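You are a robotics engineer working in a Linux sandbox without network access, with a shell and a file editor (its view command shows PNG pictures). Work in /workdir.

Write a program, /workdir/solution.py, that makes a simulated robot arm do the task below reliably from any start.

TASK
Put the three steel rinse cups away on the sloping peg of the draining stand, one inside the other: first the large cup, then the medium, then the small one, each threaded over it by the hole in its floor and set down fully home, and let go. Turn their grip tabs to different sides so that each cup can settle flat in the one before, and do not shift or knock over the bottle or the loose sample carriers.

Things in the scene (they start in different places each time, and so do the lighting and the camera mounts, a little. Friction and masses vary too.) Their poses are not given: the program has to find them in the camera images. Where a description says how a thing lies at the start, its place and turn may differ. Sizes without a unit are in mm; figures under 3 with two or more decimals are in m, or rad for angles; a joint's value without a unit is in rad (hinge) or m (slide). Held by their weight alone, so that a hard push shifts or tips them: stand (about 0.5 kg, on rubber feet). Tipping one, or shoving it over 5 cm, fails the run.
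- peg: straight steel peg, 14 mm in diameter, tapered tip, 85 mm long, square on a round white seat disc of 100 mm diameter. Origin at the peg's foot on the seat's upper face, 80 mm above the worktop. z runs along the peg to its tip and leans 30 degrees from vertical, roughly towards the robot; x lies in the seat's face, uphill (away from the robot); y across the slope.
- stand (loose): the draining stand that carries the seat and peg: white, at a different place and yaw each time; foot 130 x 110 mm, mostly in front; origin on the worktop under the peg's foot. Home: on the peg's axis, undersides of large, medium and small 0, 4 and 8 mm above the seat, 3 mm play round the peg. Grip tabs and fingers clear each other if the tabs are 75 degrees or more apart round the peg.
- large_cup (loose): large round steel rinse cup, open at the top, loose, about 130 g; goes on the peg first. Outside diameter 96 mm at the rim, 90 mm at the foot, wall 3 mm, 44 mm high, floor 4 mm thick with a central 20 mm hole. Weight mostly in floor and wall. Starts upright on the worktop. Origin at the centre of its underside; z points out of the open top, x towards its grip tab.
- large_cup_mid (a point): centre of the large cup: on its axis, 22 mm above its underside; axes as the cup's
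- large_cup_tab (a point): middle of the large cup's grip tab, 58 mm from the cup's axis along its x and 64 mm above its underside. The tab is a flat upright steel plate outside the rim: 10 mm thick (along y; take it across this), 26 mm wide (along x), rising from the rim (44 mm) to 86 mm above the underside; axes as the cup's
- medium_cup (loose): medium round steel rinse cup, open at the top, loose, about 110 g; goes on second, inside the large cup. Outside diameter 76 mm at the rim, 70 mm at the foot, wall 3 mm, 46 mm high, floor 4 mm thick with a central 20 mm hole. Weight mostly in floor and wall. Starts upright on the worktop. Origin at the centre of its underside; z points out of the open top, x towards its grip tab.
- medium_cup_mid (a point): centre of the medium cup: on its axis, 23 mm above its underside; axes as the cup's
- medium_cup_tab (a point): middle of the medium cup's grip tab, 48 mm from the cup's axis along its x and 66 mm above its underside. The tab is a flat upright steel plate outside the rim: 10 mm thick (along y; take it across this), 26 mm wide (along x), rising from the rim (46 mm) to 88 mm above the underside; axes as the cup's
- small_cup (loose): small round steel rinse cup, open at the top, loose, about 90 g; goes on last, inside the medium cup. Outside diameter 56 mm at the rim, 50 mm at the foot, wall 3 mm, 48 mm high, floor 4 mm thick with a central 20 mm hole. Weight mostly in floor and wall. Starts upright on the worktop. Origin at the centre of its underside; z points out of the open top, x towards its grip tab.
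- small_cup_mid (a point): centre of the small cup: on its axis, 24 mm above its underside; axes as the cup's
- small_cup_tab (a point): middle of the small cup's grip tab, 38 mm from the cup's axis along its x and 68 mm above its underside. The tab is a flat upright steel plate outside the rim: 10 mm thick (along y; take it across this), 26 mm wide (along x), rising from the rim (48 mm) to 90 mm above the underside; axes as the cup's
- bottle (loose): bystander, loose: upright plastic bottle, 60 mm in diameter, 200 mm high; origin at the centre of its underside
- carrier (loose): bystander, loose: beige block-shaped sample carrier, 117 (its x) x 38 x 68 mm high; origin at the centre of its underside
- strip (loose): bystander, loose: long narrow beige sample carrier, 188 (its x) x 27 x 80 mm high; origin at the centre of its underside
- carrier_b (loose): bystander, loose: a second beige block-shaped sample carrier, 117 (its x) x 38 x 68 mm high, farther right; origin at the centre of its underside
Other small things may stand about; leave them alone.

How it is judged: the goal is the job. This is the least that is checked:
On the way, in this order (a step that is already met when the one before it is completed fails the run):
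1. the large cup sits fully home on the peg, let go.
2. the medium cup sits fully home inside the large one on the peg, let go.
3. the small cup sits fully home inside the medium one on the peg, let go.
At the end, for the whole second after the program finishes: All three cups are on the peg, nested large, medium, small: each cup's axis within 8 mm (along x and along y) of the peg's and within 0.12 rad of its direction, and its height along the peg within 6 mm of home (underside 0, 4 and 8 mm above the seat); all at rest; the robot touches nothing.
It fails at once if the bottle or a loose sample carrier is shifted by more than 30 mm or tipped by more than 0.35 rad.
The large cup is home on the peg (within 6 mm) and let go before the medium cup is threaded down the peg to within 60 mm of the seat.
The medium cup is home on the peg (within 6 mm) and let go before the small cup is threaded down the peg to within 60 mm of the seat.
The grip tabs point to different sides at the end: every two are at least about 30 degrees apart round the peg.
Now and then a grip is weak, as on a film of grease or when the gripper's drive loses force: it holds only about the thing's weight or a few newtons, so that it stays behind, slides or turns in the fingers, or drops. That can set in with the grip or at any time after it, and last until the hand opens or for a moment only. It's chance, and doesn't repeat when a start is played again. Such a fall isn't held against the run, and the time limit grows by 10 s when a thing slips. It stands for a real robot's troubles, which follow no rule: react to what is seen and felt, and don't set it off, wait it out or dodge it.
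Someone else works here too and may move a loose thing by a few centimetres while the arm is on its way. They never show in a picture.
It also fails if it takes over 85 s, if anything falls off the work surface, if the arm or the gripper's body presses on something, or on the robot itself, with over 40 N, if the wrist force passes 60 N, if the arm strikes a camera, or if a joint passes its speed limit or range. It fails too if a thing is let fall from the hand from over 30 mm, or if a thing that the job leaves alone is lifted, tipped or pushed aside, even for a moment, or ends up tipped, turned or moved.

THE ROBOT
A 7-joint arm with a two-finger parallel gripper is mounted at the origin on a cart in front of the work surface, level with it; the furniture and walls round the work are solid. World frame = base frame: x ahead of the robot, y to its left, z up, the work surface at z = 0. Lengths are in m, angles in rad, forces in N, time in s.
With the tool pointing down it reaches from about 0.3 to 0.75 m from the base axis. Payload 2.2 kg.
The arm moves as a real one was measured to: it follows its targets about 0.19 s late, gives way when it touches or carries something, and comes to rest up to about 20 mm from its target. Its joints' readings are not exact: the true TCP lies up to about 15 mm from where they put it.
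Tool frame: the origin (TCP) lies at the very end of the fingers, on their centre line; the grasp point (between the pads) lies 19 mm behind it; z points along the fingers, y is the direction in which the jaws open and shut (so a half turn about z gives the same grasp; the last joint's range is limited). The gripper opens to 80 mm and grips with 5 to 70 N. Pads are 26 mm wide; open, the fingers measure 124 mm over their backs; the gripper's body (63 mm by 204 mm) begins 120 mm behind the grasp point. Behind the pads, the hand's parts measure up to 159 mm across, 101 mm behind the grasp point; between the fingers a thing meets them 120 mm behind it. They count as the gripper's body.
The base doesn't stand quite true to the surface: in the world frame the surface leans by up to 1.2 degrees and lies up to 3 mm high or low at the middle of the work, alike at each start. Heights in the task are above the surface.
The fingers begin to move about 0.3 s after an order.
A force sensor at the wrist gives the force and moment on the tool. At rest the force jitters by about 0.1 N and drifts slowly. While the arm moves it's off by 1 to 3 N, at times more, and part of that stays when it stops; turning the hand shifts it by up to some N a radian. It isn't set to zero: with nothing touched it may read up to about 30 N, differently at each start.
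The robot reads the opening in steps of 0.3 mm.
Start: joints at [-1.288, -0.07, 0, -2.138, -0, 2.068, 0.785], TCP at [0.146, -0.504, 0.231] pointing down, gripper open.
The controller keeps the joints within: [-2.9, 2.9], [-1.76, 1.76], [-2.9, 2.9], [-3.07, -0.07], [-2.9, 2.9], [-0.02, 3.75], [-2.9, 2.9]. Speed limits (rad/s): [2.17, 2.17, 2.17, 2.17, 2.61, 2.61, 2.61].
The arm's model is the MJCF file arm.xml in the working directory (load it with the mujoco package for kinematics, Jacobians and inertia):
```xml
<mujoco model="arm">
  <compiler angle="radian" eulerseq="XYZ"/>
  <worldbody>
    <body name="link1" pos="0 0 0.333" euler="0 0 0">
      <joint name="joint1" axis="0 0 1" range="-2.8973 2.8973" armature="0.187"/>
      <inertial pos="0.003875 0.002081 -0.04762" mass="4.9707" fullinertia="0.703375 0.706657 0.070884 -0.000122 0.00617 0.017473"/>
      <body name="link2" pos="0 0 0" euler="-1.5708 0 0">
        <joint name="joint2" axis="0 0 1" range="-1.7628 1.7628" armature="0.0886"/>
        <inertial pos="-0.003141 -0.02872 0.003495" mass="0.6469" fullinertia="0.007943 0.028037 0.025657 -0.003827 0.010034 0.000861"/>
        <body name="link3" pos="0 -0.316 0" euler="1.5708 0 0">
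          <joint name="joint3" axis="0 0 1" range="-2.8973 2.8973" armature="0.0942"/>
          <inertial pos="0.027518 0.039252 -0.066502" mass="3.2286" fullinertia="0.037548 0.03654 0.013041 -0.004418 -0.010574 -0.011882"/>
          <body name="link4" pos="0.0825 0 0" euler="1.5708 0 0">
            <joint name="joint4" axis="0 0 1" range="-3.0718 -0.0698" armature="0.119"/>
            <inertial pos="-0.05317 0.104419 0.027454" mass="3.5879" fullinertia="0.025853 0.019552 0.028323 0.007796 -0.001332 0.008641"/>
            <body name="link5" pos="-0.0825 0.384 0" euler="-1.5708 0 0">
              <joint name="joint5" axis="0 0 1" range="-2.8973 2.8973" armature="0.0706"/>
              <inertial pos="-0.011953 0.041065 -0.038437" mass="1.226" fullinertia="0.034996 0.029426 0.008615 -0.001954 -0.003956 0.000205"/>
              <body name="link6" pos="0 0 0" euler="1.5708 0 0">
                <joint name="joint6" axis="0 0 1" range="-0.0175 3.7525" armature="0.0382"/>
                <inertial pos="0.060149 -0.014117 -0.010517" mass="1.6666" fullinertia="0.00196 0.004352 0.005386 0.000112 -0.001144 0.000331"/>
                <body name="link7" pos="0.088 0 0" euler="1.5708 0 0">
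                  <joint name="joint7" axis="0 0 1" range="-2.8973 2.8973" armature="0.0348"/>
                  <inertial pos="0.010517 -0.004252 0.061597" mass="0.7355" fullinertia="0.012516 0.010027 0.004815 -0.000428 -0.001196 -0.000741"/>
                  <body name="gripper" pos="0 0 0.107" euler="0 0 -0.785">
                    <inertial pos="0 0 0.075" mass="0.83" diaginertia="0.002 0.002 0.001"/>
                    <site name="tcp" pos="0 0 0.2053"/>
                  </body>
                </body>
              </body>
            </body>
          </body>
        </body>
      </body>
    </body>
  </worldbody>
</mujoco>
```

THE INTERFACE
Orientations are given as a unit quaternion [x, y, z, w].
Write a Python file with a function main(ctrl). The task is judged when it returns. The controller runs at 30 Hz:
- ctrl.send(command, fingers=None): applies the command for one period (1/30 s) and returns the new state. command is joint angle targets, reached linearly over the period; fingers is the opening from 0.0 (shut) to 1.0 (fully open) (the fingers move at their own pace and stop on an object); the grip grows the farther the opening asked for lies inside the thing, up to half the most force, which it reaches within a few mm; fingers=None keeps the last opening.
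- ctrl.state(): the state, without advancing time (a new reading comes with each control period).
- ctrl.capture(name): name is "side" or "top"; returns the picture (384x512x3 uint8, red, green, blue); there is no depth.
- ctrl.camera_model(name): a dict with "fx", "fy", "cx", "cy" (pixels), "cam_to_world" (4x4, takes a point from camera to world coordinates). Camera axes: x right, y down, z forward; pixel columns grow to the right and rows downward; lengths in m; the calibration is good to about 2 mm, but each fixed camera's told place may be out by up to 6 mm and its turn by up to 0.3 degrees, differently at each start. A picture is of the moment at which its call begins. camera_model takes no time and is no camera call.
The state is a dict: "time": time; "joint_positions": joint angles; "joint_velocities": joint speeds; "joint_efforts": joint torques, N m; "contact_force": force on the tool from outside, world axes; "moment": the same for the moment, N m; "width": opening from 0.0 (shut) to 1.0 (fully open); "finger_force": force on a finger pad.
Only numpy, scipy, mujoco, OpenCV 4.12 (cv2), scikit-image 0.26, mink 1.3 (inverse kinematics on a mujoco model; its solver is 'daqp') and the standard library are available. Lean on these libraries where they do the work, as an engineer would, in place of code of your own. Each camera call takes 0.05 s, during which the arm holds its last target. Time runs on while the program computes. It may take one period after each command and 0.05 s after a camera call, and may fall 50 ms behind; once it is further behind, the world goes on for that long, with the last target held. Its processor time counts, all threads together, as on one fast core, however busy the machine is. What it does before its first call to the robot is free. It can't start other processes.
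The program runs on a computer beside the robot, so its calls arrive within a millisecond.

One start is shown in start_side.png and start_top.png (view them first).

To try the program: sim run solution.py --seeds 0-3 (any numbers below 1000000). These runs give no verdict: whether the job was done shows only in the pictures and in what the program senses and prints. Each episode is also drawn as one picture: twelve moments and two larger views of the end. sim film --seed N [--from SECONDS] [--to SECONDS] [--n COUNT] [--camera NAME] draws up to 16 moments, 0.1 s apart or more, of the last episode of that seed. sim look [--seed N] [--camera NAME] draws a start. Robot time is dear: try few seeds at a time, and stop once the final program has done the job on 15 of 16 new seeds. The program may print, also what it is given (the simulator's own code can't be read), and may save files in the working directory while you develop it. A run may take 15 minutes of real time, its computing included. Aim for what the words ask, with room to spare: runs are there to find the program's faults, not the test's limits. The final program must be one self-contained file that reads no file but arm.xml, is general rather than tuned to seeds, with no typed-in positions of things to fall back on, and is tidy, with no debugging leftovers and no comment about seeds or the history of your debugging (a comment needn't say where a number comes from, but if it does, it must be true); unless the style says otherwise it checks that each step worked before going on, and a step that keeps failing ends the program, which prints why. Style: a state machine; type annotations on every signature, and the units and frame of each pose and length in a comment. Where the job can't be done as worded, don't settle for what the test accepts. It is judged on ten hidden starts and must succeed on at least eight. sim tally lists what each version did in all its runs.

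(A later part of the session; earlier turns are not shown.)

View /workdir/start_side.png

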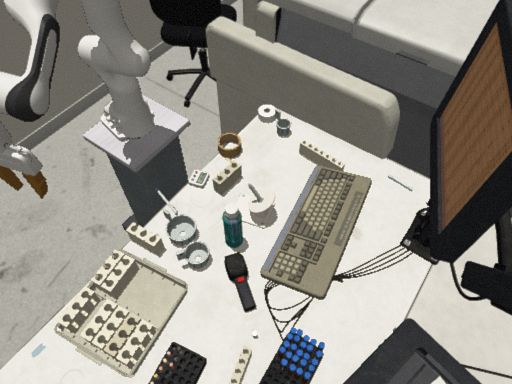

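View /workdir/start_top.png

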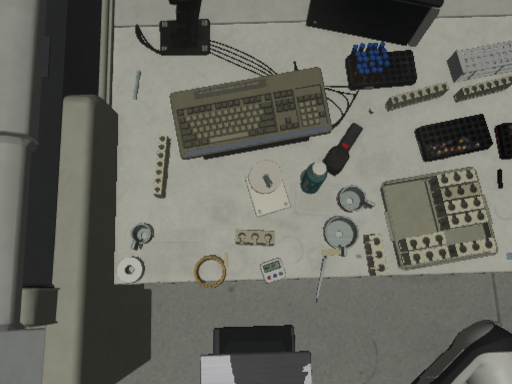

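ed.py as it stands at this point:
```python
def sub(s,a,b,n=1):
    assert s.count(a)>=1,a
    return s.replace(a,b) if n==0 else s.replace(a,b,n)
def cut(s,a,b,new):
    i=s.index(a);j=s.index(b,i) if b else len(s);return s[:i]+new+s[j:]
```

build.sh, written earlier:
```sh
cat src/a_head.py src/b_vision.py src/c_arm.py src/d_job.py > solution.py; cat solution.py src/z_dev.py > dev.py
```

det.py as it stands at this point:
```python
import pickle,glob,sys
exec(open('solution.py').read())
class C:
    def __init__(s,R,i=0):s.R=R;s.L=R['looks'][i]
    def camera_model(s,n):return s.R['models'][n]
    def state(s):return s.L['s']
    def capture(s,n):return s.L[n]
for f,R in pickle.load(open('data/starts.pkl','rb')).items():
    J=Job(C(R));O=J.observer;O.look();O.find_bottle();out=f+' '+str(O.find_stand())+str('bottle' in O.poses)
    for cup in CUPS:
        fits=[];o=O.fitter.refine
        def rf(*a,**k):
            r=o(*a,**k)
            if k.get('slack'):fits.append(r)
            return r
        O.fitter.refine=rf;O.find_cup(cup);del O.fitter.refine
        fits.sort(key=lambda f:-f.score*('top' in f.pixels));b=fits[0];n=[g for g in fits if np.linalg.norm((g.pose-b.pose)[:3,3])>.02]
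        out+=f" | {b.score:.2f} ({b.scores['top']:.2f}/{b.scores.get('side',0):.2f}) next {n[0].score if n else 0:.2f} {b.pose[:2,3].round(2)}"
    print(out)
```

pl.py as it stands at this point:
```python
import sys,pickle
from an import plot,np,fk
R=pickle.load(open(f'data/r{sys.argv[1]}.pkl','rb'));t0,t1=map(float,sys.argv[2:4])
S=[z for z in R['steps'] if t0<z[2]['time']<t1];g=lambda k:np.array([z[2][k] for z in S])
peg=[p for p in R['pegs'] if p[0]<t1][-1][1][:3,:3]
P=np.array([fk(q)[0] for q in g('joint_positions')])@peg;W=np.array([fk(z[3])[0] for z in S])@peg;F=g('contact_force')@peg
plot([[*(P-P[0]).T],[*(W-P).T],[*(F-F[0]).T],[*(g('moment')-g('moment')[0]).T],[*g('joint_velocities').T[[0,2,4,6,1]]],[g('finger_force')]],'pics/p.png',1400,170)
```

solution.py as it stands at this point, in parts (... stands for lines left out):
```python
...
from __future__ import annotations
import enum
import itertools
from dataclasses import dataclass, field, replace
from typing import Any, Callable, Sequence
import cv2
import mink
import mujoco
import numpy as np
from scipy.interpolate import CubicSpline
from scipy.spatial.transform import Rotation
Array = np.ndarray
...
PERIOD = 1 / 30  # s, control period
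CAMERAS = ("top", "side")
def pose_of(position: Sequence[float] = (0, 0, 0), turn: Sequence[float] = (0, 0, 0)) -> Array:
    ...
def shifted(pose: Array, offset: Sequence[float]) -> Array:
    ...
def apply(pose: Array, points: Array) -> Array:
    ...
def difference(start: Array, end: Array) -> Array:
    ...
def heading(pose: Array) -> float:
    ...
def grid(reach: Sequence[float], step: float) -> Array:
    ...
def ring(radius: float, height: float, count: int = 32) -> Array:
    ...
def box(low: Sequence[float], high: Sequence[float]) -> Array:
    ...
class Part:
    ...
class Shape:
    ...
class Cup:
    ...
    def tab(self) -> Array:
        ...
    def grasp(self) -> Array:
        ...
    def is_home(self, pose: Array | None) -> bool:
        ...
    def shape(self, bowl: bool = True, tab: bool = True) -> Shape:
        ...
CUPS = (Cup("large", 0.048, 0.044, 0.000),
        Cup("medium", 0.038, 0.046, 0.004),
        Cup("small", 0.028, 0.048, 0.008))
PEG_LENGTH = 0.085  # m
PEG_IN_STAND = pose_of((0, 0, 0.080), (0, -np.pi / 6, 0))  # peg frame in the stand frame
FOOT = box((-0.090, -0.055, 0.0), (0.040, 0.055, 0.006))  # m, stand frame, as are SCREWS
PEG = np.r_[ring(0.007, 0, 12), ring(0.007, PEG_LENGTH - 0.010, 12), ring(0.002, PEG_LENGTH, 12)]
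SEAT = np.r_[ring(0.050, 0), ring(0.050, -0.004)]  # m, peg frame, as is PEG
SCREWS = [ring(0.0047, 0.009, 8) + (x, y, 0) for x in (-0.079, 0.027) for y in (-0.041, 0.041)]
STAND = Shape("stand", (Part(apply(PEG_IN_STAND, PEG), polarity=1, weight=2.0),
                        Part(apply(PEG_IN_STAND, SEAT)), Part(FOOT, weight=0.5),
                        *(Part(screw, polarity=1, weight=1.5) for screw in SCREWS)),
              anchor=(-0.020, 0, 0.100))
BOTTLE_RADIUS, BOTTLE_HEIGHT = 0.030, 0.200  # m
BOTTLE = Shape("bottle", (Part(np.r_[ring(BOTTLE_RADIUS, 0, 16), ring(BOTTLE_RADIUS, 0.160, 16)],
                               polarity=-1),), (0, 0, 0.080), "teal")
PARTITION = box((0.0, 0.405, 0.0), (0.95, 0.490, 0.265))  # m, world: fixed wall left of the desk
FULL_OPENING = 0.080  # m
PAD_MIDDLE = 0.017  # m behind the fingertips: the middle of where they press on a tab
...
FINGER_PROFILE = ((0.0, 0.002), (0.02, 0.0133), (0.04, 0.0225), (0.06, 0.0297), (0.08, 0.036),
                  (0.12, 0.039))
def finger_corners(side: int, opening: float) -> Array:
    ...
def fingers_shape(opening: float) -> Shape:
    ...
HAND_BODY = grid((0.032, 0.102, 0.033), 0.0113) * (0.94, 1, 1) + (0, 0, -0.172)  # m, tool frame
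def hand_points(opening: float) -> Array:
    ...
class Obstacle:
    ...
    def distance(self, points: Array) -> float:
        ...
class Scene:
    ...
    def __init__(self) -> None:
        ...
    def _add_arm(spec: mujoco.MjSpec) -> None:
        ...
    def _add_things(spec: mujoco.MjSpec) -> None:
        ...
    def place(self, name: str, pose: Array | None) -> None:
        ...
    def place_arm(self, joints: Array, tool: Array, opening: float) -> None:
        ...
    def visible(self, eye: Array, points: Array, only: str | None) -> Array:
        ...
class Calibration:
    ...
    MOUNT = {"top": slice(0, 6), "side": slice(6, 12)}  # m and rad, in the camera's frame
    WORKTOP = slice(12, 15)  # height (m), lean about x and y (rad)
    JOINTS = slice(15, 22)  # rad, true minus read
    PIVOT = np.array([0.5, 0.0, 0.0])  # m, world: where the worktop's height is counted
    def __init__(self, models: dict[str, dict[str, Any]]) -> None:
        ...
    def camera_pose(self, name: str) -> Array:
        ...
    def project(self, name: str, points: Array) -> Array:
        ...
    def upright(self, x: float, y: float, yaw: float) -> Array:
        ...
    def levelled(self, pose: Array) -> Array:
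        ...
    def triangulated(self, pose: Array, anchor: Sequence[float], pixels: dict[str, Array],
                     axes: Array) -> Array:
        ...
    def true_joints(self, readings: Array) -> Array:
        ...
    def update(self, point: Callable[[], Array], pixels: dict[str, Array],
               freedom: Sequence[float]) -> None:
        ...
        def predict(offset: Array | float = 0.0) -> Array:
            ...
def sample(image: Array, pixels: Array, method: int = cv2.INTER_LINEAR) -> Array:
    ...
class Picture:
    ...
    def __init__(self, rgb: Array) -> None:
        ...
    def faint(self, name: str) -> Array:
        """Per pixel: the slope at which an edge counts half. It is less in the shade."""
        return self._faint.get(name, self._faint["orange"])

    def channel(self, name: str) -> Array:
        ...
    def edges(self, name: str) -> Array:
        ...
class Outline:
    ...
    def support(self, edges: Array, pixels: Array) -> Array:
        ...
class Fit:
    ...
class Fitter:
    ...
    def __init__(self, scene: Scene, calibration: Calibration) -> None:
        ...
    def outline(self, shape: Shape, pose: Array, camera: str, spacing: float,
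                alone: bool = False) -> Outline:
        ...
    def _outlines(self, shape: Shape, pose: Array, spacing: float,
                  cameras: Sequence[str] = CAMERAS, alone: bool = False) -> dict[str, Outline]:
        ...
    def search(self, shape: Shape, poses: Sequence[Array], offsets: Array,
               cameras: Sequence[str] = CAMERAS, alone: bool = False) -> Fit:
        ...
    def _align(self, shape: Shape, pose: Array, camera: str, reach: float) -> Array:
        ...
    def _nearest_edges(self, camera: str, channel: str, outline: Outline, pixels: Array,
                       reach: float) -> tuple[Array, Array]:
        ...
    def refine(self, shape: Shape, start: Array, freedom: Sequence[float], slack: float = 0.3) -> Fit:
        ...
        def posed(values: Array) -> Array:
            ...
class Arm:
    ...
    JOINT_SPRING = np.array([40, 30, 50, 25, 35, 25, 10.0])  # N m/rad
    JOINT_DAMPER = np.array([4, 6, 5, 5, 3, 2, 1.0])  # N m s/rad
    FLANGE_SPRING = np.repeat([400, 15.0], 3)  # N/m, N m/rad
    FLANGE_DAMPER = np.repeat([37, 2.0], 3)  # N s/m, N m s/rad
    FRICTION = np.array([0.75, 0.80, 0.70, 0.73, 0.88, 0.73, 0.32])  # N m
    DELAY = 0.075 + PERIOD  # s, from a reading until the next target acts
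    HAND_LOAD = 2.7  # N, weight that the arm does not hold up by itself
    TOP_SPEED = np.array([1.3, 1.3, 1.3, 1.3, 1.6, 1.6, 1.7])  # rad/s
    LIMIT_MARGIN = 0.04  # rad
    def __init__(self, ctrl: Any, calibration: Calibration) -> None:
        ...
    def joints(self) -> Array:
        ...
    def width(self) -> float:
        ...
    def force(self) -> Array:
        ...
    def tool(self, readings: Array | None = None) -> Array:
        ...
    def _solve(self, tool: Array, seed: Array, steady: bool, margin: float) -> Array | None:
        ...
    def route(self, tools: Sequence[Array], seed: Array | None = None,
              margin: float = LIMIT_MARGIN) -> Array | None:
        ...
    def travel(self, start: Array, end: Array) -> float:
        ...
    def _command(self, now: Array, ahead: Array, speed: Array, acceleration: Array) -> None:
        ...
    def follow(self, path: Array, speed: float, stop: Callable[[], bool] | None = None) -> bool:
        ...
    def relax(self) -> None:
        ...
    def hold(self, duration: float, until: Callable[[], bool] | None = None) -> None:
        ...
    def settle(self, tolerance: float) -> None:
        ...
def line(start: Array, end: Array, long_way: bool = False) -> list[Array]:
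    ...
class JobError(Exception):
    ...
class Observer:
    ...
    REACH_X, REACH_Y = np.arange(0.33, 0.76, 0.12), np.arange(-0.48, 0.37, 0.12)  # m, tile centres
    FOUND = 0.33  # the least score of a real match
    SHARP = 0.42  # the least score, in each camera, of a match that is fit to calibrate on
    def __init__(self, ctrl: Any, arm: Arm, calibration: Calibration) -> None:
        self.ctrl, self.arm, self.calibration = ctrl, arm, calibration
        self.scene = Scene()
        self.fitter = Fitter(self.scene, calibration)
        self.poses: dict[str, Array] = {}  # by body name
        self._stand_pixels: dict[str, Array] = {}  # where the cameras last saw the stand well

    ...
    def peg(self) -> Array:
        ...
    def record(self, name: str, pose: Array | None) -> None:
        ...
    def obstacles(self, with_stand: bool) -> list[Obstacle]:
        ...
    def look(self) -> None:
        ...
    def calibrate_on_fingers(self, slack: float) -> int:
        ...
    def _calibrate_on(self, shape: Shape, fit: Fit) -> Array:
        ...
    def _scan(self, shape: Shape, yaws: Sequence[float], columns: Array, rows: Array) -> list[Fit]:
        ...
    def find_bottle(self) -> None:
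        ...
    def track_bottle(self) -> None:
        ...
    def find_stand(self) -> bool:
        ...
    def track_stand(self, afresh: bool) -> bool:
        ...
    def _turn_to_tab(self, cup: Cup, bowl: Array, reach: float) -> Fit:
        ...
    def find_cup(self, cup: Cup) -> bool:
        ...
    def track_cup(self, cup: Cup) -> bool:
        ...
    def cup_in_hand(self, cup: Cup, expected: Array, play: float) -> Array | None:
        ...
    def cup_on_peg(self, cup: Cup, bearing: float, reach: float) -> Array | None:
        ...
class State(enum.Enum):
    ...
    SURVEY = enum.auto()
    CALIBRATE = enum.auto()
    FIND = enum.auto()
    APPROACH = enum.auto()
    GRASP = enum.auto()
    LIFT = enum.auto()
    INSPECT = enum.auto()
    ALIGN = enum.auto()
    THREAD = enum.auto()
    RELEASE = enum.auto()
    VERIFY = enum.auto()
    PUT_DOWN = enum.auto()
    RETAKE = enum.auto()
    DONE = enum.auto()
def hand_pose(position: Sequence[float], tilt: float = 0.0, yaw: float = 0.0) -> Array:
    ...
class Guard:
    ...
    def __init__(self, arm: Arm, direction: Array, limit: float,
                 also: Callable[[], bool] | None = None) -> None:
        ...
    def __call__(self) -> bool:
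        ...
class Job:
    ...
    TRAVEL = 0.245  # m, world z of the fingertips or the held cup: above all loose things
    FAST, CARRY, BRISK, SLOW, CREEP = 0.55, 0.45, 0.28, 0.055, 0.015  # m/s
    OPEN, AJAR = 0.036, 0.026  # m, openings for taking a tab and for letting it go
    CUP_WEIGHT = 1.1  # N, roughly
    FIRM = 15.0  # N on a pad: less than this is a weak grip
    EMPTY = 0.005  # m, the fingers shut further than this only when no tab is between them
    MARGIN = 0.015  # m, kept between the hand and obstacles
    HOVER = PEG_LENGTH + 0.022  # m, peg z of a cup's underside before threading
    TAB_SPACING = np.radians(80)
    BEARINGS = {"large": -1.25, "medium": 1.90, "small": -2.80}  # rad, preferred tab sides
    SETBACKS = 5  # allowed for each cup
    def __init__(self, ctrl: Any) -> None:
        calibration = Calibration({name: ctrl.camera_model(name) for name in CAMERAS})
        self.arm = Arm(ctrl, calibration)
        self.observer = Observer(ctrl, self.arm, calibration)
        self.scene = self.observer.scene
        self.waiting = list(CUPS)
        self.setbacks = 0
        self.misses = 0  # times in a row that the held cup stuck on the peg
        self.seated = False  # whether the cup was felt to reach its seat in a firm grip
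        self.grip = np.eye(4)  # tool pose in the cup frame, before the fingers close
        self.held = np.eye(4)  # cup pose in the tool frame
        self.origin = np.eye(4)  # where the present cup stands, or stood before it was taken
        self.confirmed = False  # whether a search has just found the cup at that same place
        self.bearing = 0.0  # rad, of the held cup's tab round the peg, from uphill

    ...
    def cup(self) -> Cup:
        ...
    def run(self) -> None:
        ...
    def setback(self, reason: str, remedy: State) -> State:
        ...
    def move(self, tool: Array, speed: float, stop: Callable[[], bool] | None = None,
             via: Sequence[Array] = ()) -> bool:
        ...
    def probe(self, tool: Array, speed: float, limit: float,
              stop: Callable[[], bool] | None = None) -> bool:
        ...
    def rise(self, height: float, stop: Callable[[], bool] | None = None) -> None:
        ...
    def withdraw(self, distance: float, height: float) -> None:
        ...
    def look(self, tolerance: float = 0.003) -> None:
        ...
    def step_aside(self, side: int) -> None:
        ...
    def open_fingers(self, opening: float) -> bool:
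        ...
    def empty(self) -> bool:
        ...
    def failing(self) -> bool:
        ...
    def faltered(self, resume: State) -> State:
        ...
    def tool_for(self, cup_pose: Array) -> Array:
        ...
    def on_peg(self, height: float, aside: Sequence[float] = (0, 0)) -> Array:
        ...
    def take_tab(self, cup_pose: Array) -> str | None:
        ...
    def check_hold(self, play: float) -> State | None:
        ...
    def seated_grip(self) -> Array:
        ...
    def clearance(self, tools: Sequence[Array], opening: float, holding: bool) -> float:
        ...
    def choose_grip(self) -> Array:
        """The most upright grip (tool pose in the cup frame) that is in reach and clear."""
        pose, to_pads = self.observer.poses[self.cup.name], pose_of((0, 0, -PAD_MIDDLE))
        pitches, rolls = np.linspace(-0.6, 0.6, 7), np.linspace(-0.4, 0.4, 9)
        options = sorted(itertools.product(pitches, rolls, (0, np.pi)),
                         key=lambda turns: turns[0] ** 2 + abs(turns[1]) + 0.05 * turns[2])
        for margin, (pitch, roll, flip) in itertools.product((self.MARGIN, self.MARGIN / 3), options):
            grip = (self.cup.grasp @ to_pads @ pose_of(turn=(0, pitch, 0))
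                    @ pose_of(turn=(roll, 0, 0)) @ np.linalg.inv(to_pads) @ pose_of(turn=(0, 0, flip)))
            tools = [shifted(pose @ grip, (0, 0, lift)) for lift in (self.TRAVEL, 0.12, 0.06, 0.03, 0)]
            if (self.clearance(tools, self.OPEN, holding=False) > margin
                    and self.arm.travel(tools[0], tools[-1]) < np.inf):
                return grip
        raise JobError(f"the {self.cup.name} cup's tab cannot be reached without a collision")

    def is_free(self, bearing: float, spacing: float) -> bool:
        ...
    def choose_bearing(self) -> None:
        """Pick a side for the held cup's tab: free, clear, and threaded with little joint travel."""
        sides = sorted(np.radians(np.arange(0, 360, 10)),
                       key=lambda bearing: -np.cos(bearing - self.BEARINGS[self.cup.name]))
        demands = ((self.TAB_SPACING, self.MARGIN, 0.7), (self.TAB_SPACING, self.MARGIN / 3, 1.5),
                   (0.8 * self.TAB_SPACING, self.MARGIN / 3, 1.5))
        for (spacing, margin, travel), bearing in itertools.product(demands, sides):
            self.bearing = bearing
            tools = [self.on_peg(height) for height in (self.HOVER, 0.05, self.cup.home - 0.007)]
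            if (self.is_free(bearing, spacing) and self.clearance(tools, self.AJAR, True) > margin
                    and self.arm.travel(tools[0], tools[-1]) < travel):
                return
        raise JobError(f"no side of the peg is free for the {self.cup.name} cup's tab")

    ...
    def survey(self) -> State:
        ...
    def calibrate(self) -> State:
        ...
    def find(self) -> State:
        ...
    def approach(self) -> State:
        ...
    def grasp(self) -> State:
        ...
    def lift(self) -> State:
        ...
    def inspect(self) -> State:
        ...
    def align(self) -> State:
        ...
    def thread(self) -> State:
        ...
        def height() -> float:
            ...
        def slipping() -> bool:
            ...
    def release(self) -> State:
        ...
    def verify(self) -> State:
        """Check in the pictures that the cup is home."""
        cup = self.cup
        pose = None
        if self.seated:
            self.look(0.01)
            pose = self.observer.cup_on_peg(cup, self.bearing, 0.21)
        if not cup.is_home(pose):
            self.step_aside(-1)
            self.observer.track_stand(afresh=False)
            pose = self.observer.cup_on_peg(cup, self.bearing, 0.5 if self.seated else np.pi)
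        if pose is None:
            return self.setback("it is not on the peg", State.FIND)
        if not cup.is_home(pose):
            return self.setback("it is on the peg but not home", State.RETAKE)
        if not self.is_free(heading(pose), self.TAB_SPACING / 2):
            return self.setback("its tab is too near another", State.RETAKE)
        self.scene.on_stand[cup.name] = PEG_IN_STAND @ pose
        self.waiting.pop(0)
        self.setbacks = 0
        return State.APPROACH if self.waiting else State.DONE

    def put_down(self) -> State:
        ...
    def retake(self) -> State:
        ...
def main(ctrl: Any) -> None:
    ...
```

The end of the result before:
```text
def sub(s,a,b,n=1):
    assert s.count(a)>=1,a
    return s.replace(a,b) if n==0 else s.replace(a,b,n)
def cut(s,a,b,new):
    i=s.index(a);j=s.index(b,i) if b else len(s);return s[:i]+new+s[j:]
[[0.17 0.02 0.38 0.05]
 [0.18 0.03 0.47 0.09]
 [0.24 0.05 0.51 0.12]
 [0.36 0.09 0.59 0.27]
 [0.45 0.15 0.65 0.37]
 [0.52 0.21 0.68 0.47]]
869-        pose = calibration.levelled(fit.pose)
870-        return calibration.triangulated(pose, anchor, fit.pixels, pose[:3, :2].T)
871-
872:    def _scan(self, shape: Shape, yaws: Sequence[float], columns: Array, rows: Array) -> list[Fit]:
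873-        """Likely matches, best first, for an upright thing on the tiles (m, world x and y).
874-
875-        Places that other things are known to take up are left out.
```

```bash
cd /workdir && cat > det5.py <<'P'
import pickle,glob,sys
exec(open('det.py').read().split('for f,R')[0])
rows=[]
B={'strip':box((-.094,-.0135,0),(.094,.0135,.08)),'carrier':box((-.0585,-.019,0),(.0585,.019,.068))}
for f,R in pickle.load(open('data/starts.pkl','rb')).items():
    J=Job(C(R));O=J.observer;O.look();O.find_bottle();O.find_stand()
    for cup in CUPS:O.find_cup(cup)
    for cup in CUPS:
        J.waiting=[cup]
        try:g=J.choose_grip()
        except JobError as e:print(f,e);continue
        T=O.poses[cup.name]@g;o=[]
        for c in CAMERAS:
            k=np.clip(O.calibration.project(c,T[:3,3]).astype(int)-30,0,(452,324));im=cv2.resize(R['looks'][0][c][k[1]:k[1]+60,k[0]:k[0]+60],None,fx=3,fy=3,interpolation=cv2.INTER_CUBIC)
            m=np.zeros((384,512),np.uint8)
            for s in (1,-1):
                P=apply(T,np.array([(x,s*(.018+y),-.022) for x in(-.013,.013) for y in (0,.015)]));px=O.calibration.project(c,P)
                cv2.polylines(im,[cv2.convexHull(((px-k+.5)*3).astype(np.int32))],True,(255,0,0));cv2.fillConvexPoly(m,cv2.convexHull(px.astype(np.int32)),1)
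            if c=='top':
                v=O.fitter.pictures[c].channel('colour');b=cv2.blur((v[...,0]-v[...,2])/(v[...,0]+v[...,2]),(2,2));m=cv2.dilate(m,np.ones((7,7)))>0;sc=np.percentile(b[m],90)-np.median(b[130:260,130:380])
            cv2.putText(im,f"{f}",(3,12),0,.45,(0,255,0),1);o.append(im)
        rows.append((sc,np.hstack(o)))
T=[r[1] for r in sorted(rows,key=lambda r:-r[0])[:40]]
cv2.imwrite('pics/p.png',np.vstack([np.hstack(T[i:i+5]) for i in range(0,40,5)])[...,::-1])
P
OMP_NUM_THREADS=1 python det5.py
```

View /workdir/pics/p.png

```text
1022 the small cup's tab cannot be reached without a collision
/workdir/det5.py:20: RuntimeWarning: invalid value encountered in divide
  v=O.fitter.pictures[c].channel('colour');b=cv2.blur((v[...,0]-v[...,2])/(v[...,0]+v[...,2]),(2,2));m=cv2.dilate(m,np.ones((7,7)))>0;sc=np.percentile(b[m],90)-np.median(b[130:260,130:380])
```

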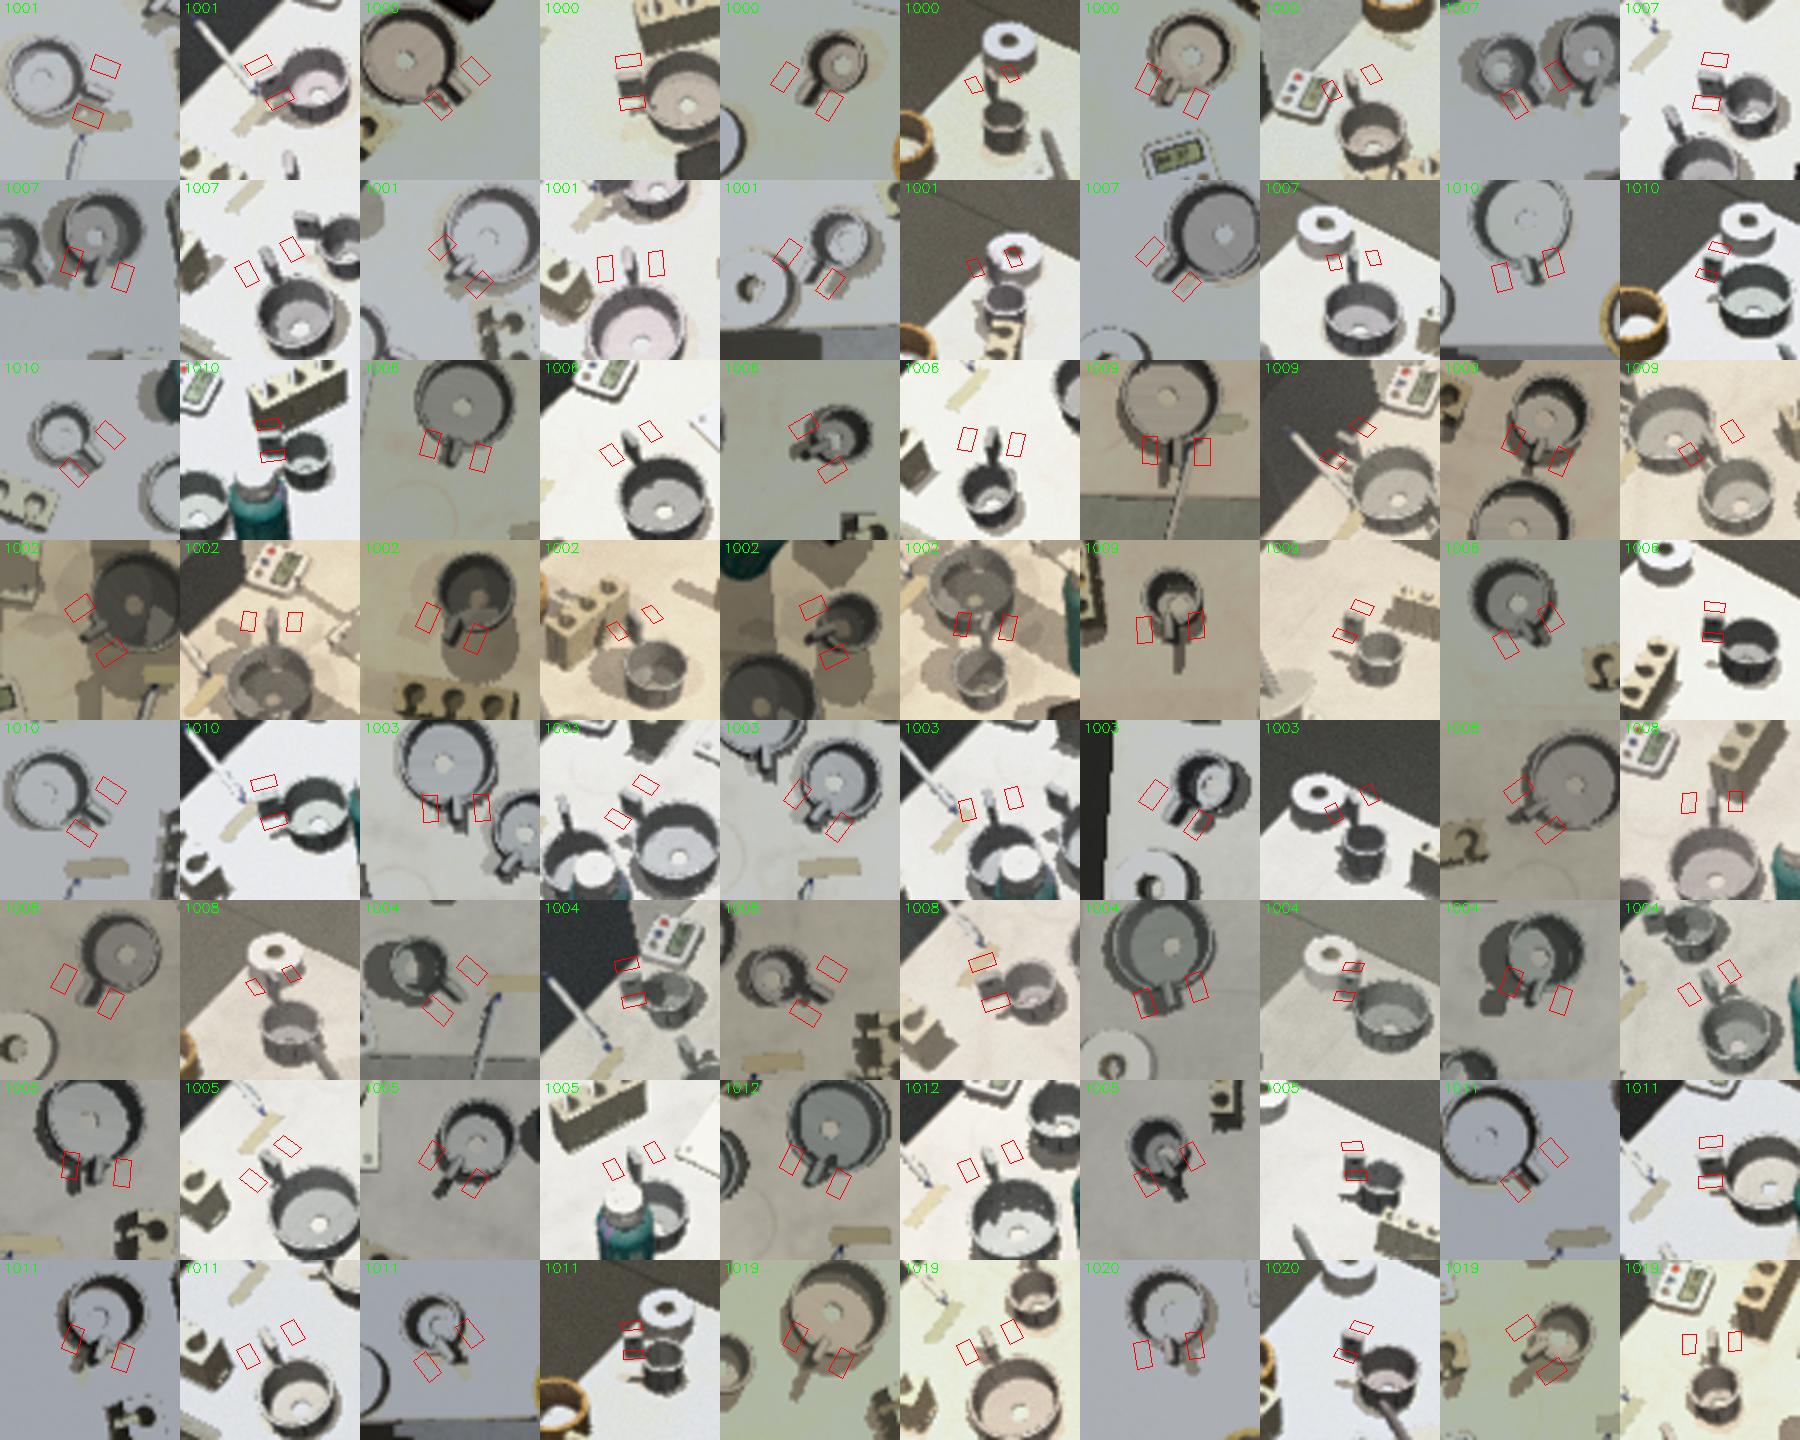

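```bash
cd /workdir && sed -i 's|(v\[...,0\]+v\[...,2\]),(2,2))|(v[...,0]+v[...,2]+.05),(2,2))|' det5.py && OMP_NUM_THREADS=1 python det5.py; cat > /tmp/t.py <<'P'
exec(open('det.py').read().split('for f,R')[0])
R=pickle.load(open('data/starts.pkl','rb'))['1022']
J=Job(C(R));O=J.observer;O.look();O.find_bottle();O.find_stand()
for cup in CUPS:O.find_cup(cup)
print({k:(v[:2,3].round(3),round(np.degrees(heading(v)))) for k,v in O.poses.items()})
J.waiting=[CUPS[2]];pose=O.poses['small'];to_pads=pose_of((0, 0, -PAD_MIDDLE))
for pitch in np.linspace(-.6,.6,7):
  o=''
  for roll in np.linspace(-.6,.6,7):
    grip = (J.cup.grasp @ to_pads @ pose_of(turn=(0, pitch, 0))@ pose_of(turn=(roll, 0, 0)) @ np.linalg.inv(to_pads))
    tools = [shifted(pose @ grip, (0, 0, lift)) for lift in (J.TRAVEL, 0.12, 0.06, 0.03, 0)]
    pts=np.concatenate([apply(t,hand_points(.036)) for t in tools])
    o+=f" {[round(t.distance(pts)*1e3) for t in O.obstacles(True)]} {J.arm.travel(tools[0],tools[-1]):.1f} |"
  print(o)
P
python /tmp/t.py
```

View /workdir/pics/p.png

```text
1022 the small cup's tab cannot be reached without a collision
{'bottle': (array([ 0.63, -0.18]), 0), 'stand': (array([0.56 , 0.216]), 6), 'large': (array([ 0.513, -0.098]), -176), 'medium': (array([ 0.602, -0.291]), -146), 'small': (array([0.543, 0.334]), -142)}
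 [0, 445, 20, 63] 0.4 | [0, 445, 19, 63] inf | [0, 434, 19, 64] inf | [0, 407, 14, 59] inf | [0, 381, 6, 51] inf | [0, 359, 0, 42] inf | [12, 329, 0, 29] inf |
 [0, 445, 19, 63] 0.4 | [0, 445, 18, 63] 0.5 | [0, 419, 17, 62] 0.5 | [0, 393, 11, 56] 0.6 | [0, 370, 1, 46] 0.6 | [4, 343, 0, 36] 0.5 | [27, 316, 0, 25] 0.5 |
 [0, 445, 19, 63] 0.4 | [0, 432, 19, 64] 0.5 | [0, 405, 14, 59] 0.5 | [0, 380, 5, 50] 0.5 | [0, 356, 0, 40] 0.5 | [21, 326, 0, 30] 0.5 | [44, 303, 0, 21] 0.5 |
 [0, 445, 18, 63] 0.4 | [0, 419, 17, 61] 0.5 | [0, 392, 8, 52] 0.5 | [0, 368, 0, 41] 0.6 | [16, 339, 0, 31] 0.5 | [39, 311, 0, 23] 0.5 | [63, 291, 0, 18] 0.5 |
 [0, 437, 19, 63] 0.4 | [0, 407, 13, 56] 0.5 | [0, 381, 3, 43] 0.6 | [11, 356, 0, 29] 0.6 | [34, 323, 0, 15] 0.6 | [58, 298, 0, 6] 0.5 | [67, 281, 0, 2] 0.4 |
 [0, 428, 18, 61] 0.6 | [0, 399, 11, 51] 0.7 | [4, 372, 1, 39] 0.6 | [26, 343, 0, 20] 0.6 | [51, 311, 0, 4] 0.5 | [66, 288, 0, 1] 0.5 | [67, 273, 0, 0] 0.4 |
 [0, 422, 17, 58] 0.7 | [0, 393, 10, 49] 1.1 | [16, 366, 1, 34] 1.7 | [41, 334, 0, 19] 1.8 | [66, 303, 0, 4] 1.1 | [66, 280, 0, 1] 0.7 | [67, 266, 0, 0] 0.5 |
```

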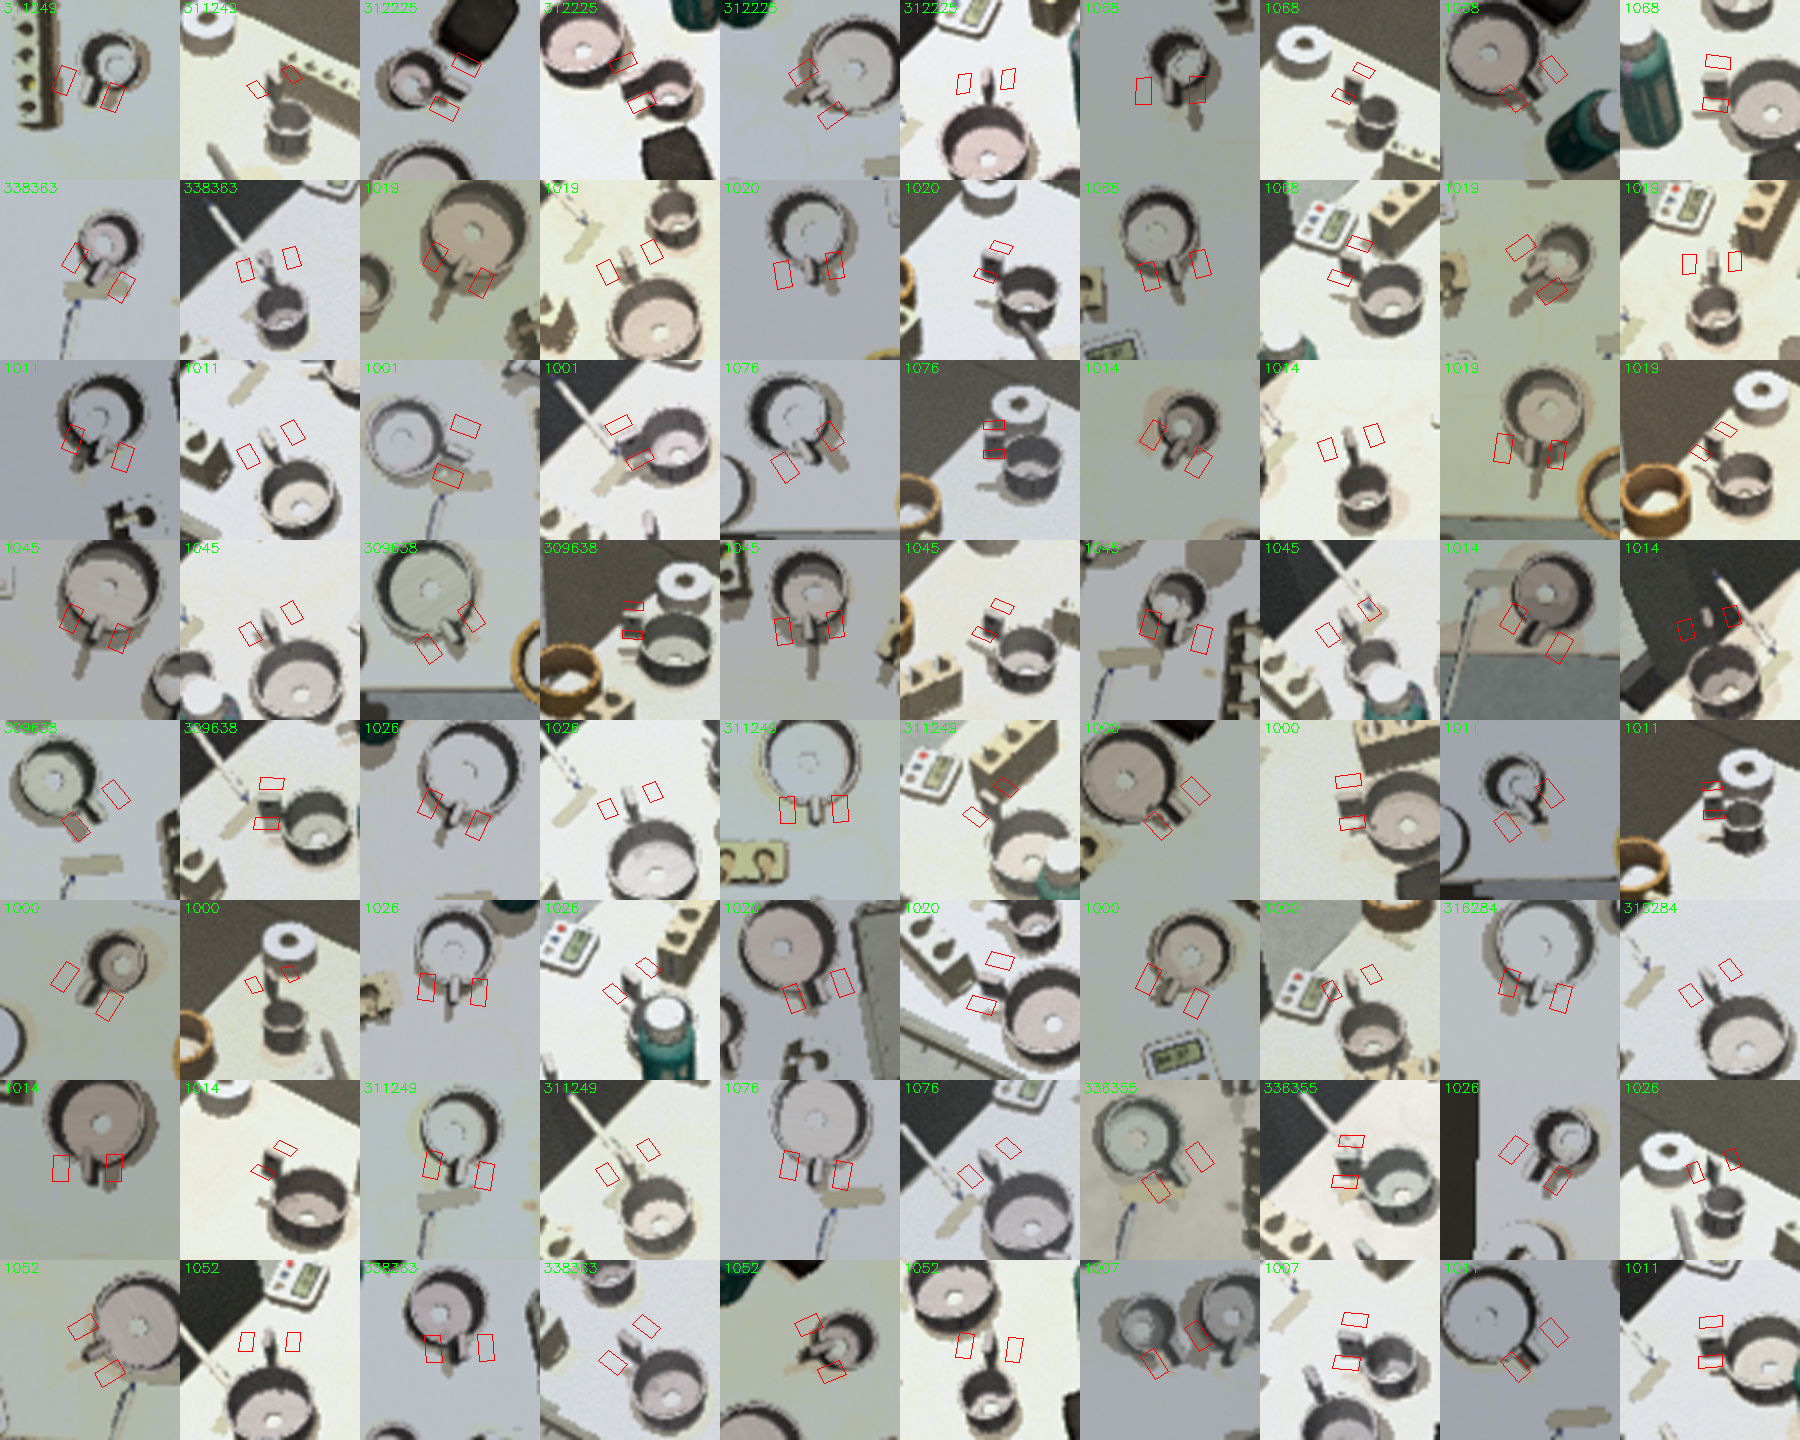

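```bash
cd /workdir && awk 'length>100{print FILENAME":"FNR": "$0}' src/[a-d]*.py; python - <<'P'
import ast,re
s=open('solution.py').read();t=ast.parse(s)
for n in ast.walk(t):
    if isinstance(n,ast.FunctionDef):
        if n.returns is None or any(a.annotation is None and a.arg not in('self','cls') for a in n.args.args):print('annot',n.name)
        if len(re.findall(r'\b'+n.name+r'\b',s))<2 and n.name.upper() not in s:print('unused',n.name)
        for a in n.args.args:
            if a.arg!='self' and not any(isinstance(k,ast.Name) and k.id==a.arg for k in ast.walk(n)):print('arg',n.name,a.arg)
for w in set(re.findall(r'\b[A-Za-z_]\w+\b',s)):
    if (w.isupper() or w.startswith('_')) and len(re.findall(r'\b'+w+r'\b',s))<2:print('once',w)
P
grep -n -i "seed" solution.py
```

```text
src/b_vision.py:311:         self._faint = {"colour": 0.008 + 0.03 * brightness, "orange": np.full_like(brightness, 0.08)}
src/b_vision.py:466:     def refine(self, shape: Shape, start: Array, freedom: Sequence[float], slack: float = 0.3) -> Fit:
src/b_vision.py:509:                 fit.pixels[camera] = project(camera, apply(fit.pose, np.array(shape.anchor))) + shift
src/c_arm.py:58:         self.data.qpos[:] = self.joints if readings is None else self.calibration.true_joints(readings)
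src/c_arm.py:206:     return [start @ pose_of(step[:3, 3] * share, swing * share) @ pose_of(turn=(0, 0, twist * share))
src/d_job.py:35:         """The things tall enough to be in the hand's way, with or without the stand and its cups."""
src/d_job.py:41:             things += [Obstacle(self.peg, np.r_[ring(radius, 0), ring(radius, height)], is_round=True)
src/d_job.py:212:         resting = peg @ pose_of((-0.002, 0, cup.home), (0, 0, bearing))  # it tends to slide downhill
src/d_job.py:337:         """Raise the fingertips straight up to a height (m, world z), unless they are about there."""
src/d_job.py:429:         """The least gap (m) between the obstacles and the hand, at an opening (m), at tool poses."""
src/d_job.py:443:         for margin, (pitch, roll, flip) in itertools.product((self.MARGIN, self.MARGIN / 3), options):
src/d_job.py:445:                     @ pose_of(turn=(roll, 0, 0)) @ np.linalg.inv(to_pads) @ pose_of(turn=(0, 0, flip)))
src/d_job.py:446:             tools = [shifted(pose @ grip, (0, 0, lift)) for lift in (self.TRAVEL, 0.12, 0.06, 0.03, 0)]
src/d_job.py:458:         """Pick a side for the held cup's tab: free, clear, and threaded with little joint travel."""
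src/d_job.py:628:                 if goal < height() - 0.002 and not self.move(self.on_peg(goal, aside), speed, guard):
unused main
unused __call__
once INTER_CUBIC
once INTER_LINEAR
once __future__
once SE3
once BORDER_REPLICATE
once __call__
655:    def _solve(self, tool: Array, seed: Array, steady: bool, margin: float) -> Array | None:
656:        """Joint readings (rad) near the seed for a tool pose, a margin (rad) inside the limits.
658:        steady: keep the elbow as it is in the seed, rather than bring it upright.
660:        self._solver.update(self.calibration.true_joints(seed))
676:    def route(self, tools: Sequence[Array], seed: Array | None = None,
680:        It starts at the seed (rad), by default the last goal. On the first stretch the hand
683:        seed = self.goal if seed is None else seed
684:        start = self.tool(seed)
689:            path = [seed]
```

```bash
cd /workdir && python - <<'P'
from ed import *
import re
s=open('src/b_vision.py').read()
s=sub(s,'''        self._faint = {"colour": 0.008 + 0.03 * brightness, "orange": np.full_like(brightness, 0.08)}
''','''        self._faint_colour = 0.008 + 0.03 * brightness
        self._faint_hue = np.full_like(brightness, 0.08)
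''')
s=sub(s,'return self._faint.get(name, self._faint["orange"])','return self._faint_colour if name == "colour" else self._faint_hue')
s=sub(s,'freedom: Sequence[float], slack: float = 0.3) -> Fit:','freedom: Sequence[float],\n               slack: float = 0.3) -> Fit:')
s=sub(s,'''                fit.pixels[camera] = project(camera, apply(fit.pose, np.array(shape.anchor))) + shift
''','''                anchor = apply(fit.pose, np.array(shape.anchor))
                fit.pixels[camera] = project(camera, anchor) + shift
''')
open('src/b_vision.py','w').write(s)
s=open('src/c_arm.py').read()
s=sub(s,'''        self.data.qpos[:] = self.joints if readings is None else self.calibration.true_joints(readings)
''','''        joints = self.joints if readings is None else self.calibration.true_joints(readings)
        self.data.qpos[:] = joints
''')
s=sub(s,'''    return [start @ pose_of(step[:3, 3] * share, swing * share) @ pose_of(turn=(0, 0, twist * share))
''','''    return [start @ pose_of(step[:3, 3] * share, swing * share)
            @ pose_of(turn=(0, 0, twist * share))
''')
s=sub(s,'tool: Array, seed: Array, steady','tool: Array, guess: Array, steady')
s=sub(s,'near the seed for','near a guess for');s=sub(s,'as it is in the seed','as it is in the guess');s=sub(s,'true_joints(seed)','true_joints(guess)')
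s=sub(s,'seed: Array | None = None','first: Array | None = None')
s=sub(s,'''It starts at the seed (rad), by default the last goal. On the first stretch the hand
        turns the long way round if the range of its joint demands it.''','''It starts at the first readings (rad), by default the last goal. On the first stretch the
        hand turns the long way round if the range of its joint demands it.''')
s=re.sub(r'\bseed\b','first',s)
open('src/c_arm.py','w').write(s)
s=open('src/d_job.py').read()
s=sub(s,"The things tall enough to be in the hand's way, with or without the stand and its cups.","What is tall enough to be in the hand's way, with or without the stand and its cups.")
s=sub(s,'''            things += [Obstacle(self.peg, np.r_[ring(radius, 0), ring(radius, height)], is_round=True)
                       for radius, height in ((0.052, 0.058), (0.007, PEG_LENGTH))]
''','''            for radius, height in ((0.052, 0.058), (0.007, PEG_LENGTH)):  # m: the bowls, the peg
                corners = np.r_[ring(radius, 0), ring(radius, height)]
                things.append(Obstacle(self.peg, corners, is_round=True))
''')
s=sub(s,'# it tends to slide downhill','# it slides downhill')
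s=sub(s,'to a height (m, world z), unless they are about there.','to a height (m, world z), unless about there.')
s=sub(s,'The least gap (m) between the obstacles and the hand, at an opening (m), at tool poses.','The least gap (m) from the obstacles to the hand, at an opening (m), at tool poses.')
s=cut(s,'        for margin, (pitch, roll, flip) in','            if (self.clearance(tools, self.OPEN','''        margins, lifts = (self.MARGIN, self.MARGIN / 3), (self.TRAVEL, 0.12, 0.06, 0.03, 0)
        for margin, (pitch, roll, flip) in itertools.product(margins, options):
            lean = pose_of(turn=(0, pitch, 0)) @ pose_of(turn=(roll, 0, 0))
            grip = (self.cup.grasp @ to_pads @ lean @ np.linalg.inv(to_pads)
                    @ pose_of(turn=(0, 0, flip)))
            tools = [shifted(pose @ grip, (0, 0, lift)) for lift in lifts]
''')
s=sub(s,"free, clear, and threaded with little joint travel.","free, clear, and needing little joint travel.")
s=sub(s,'''                if goal < height() - 0.002 and not self.move(self.on_peg(goal, aside), speed, guard):
''','''                ahead = goal < height() - 0.002
                if ahead and not self.move(self.on_peg(goal, aside), speed, guard):
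''')
s=sub(s,'''        self.origin = np.eye(4)  # where the present cup stands, or stood before it was taken''','''        self.origin = np.eye(4)  # pose of the present cup on the worktop, before it is taken''')
s=sub(s,'''        self.poses: dict[str, Array] = {}  # by body name''','''        self.poses: dict[str, Array] = {}  # world frame, by body name''')
s=sub(s,'''        demands = ((self.TAB''','''        # From strict to lenient: tab spacing (rad), clearance (m), joint travel (rad).
        demands = ((self.TAB''')
open('src/d_job.py','w').write(s)
P
sh build.sh; awk 'length>100' solution.py; grep -c seed solution.py; OMP_NUM_THREADS=1 python mc.py 0 60; OMP_NUM_THREADS=1 python det3.py; cat knock.py
```

```text
0
49 [ 0.6   0.03 -0.09] T3 cpu0.6 gap180 [] the large cup's tab cannot be reached without a collision['approach', 'choose_grip'] q[ 0.22 -0.65  0.06 -2.82 -0.11  2.71  1.04] cup[0.59 0.33] 116 grip[-0.   -3.14 -0.  ]
[[0.17 0.02 0.38 0.05]
 [0.18 0.03 0.47 0.09]
 [0.24 0.05 0.51 0.12]
 [0.36 0.09 0.59 0.27]
 [0.45 0.15 0.65 0.37]
 [0.52 0.21 0.68 0.47]]
import re,pickle,cv2,numpy as np,sys
T=[]
for seed,tag in re.findall(r'seed (\d+): ran.*?tag (\d+)',open('last.txt').read(),re.S):
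    R=pickle.load(open(f'data/r{tag}.pkl','rb'));a=R['looks'][0]['top'];o=[]
    ims=np.array([L['top'] for L in R['looks'][-6:]]).astype(int);d=np.abs(ims-a).max(3).min(0)
    b=R['looks'][-1]['top'].copy();b[d>25]=(255,0,255);im=cv2.resize(b[120:310,105:415],None,fx=1.55,fy=1.55);cv2.putText(im,seed,(5,20),0,.7,(255,0,0),2);T.append(im)
T+=[T[0]*0]*(-len(T)%4);cv2.imwrite('pics/p.png',np.vstack([np.hstack(T[i:i+4]) for i in range(0,len(T),4)])[...,::-1])
```

```bash
cd /workdir && python - <<'P'
from ed import *
s=open('src/d_job.py').read()
s=sub(s,'''        self.scene.on_stand[cup.name] = PEG_IN_STAND @ pose
''','''        print(f"{cup.name} cup: home, {pose[2, 3] * 1000:.0f} mm above the seat, "
              f"tab at {np.degrees(heading(pose)):.0f} degrees")
        self.scene.on_stand[cup.name] = PEG_IN_STAND @ pose
''')
open('src/d_job.py','w').write(s)
P
sh build.sh; md5sum solution.py; sim run solution.py --seeds 20-24 | tee v1.txt
```

```text
ca59695e81f5ad77234a1e87392883e1  solution.py
seed 20: ran (62.2 s, 3.4 s of it while the program computed)
  peaks (forces smoothed over 0.04 s; joint_speed as a share of its limit): {'wrist_N': 3.29, 'joint_speed': 0.68}; upsets: ['large_cup was moved 26 mm at 6.0 s']
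  printed:
    large cup: it is not seen where it was; next: find
    large cup: home, -1 mm above the seat, tab at -75 degrees
    medium cup: home, 3 mm above the seat, tab at 136 degrees
    small cup: home, 6 mm above the seat, tab at 48 degrees
seed 21: ran (56.68 s, 2.94 s of it while the program computed)
  peaks (forces smoothed over 0.04 s; joint_speed as a share of its limit): {'wrist_N': 4.42, 'joint_speed': 0.66}
  printed:
    large cup: home, 1 mm above the seat, tab at -62 degrees
    medium cup: home, 4 mm above the seat, tab at 58 degrees
    small cup: home, 7 mm above the seat, tab at -179 degrees
seed 22: ran (61.63 s, 2.69 s of it while the program computed)
  peaks (forces smoothed over 0.04 s; joint_speed as a share of its limit): {'wrist_N': 4.7, 'joint_speed': 0.66}
  printed:
    large cup: the grip has gone weak; next: put_down
    large cup: home, 0 mm above the seat, tab at -62 degrees
    medium cup: home, 4 mm above the seat, tab at 110 degrees
    small cup: home, 6 mm above the seat, tab at -147 degrees
seed 23: ran (57.58 s, 3.11 s of it while the program computed)
  peaks (forces smoothed over 0.04 s; joint_speed as a share of its limit): {'wrist_N': 3.73, 'joint_speed': 0.67}; upsets: ['large_cup was moved 27 mm at 2.7 s']
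  printed:
    large cup: it has been moved; next: approach
    large cup: home, -1 mm above the seat, tab at -65 degrees
    medium cup: home, 3 mm above the seat, tab at 72 degrees
    small cup: the grip faltered; next: inspect
    small cup: home, 7 mm above the seat, tab at -154 degrees
seed 24: ran (56.59 s, 2.46 s of it while the program computed)
  peaks (forces smoothed over 0.04 s; joint_speed as a share of its limit): {'wrist_N': 5.49, 'joint_speed': 0.67}; upsets: ['large_cup was moved 35 mm at 5.1 s']
  printed:
    large cup: it has been moved; next: approach
    large cup: home, -1 mm above the seat, tab at -72 degrees
    medium cup: home, 4 mm above the seat, tab at 118 degrees
    small cup: home, 6 mm above the seat, tab at -159 degrees
seed 20 drawn, picture: /workdir/pics/film_42_20.png
seed 21 drawn, picture: /workdir/pics/film_42_21.png
seed 22 drawn, picture: /workdir/pics/film_42_22.png
seed 23 drawn, picture: /workdir/pics/film_42_23.png
seed 24 drawn, picture: /workdir/pics/film_42_24.png
5 run
```

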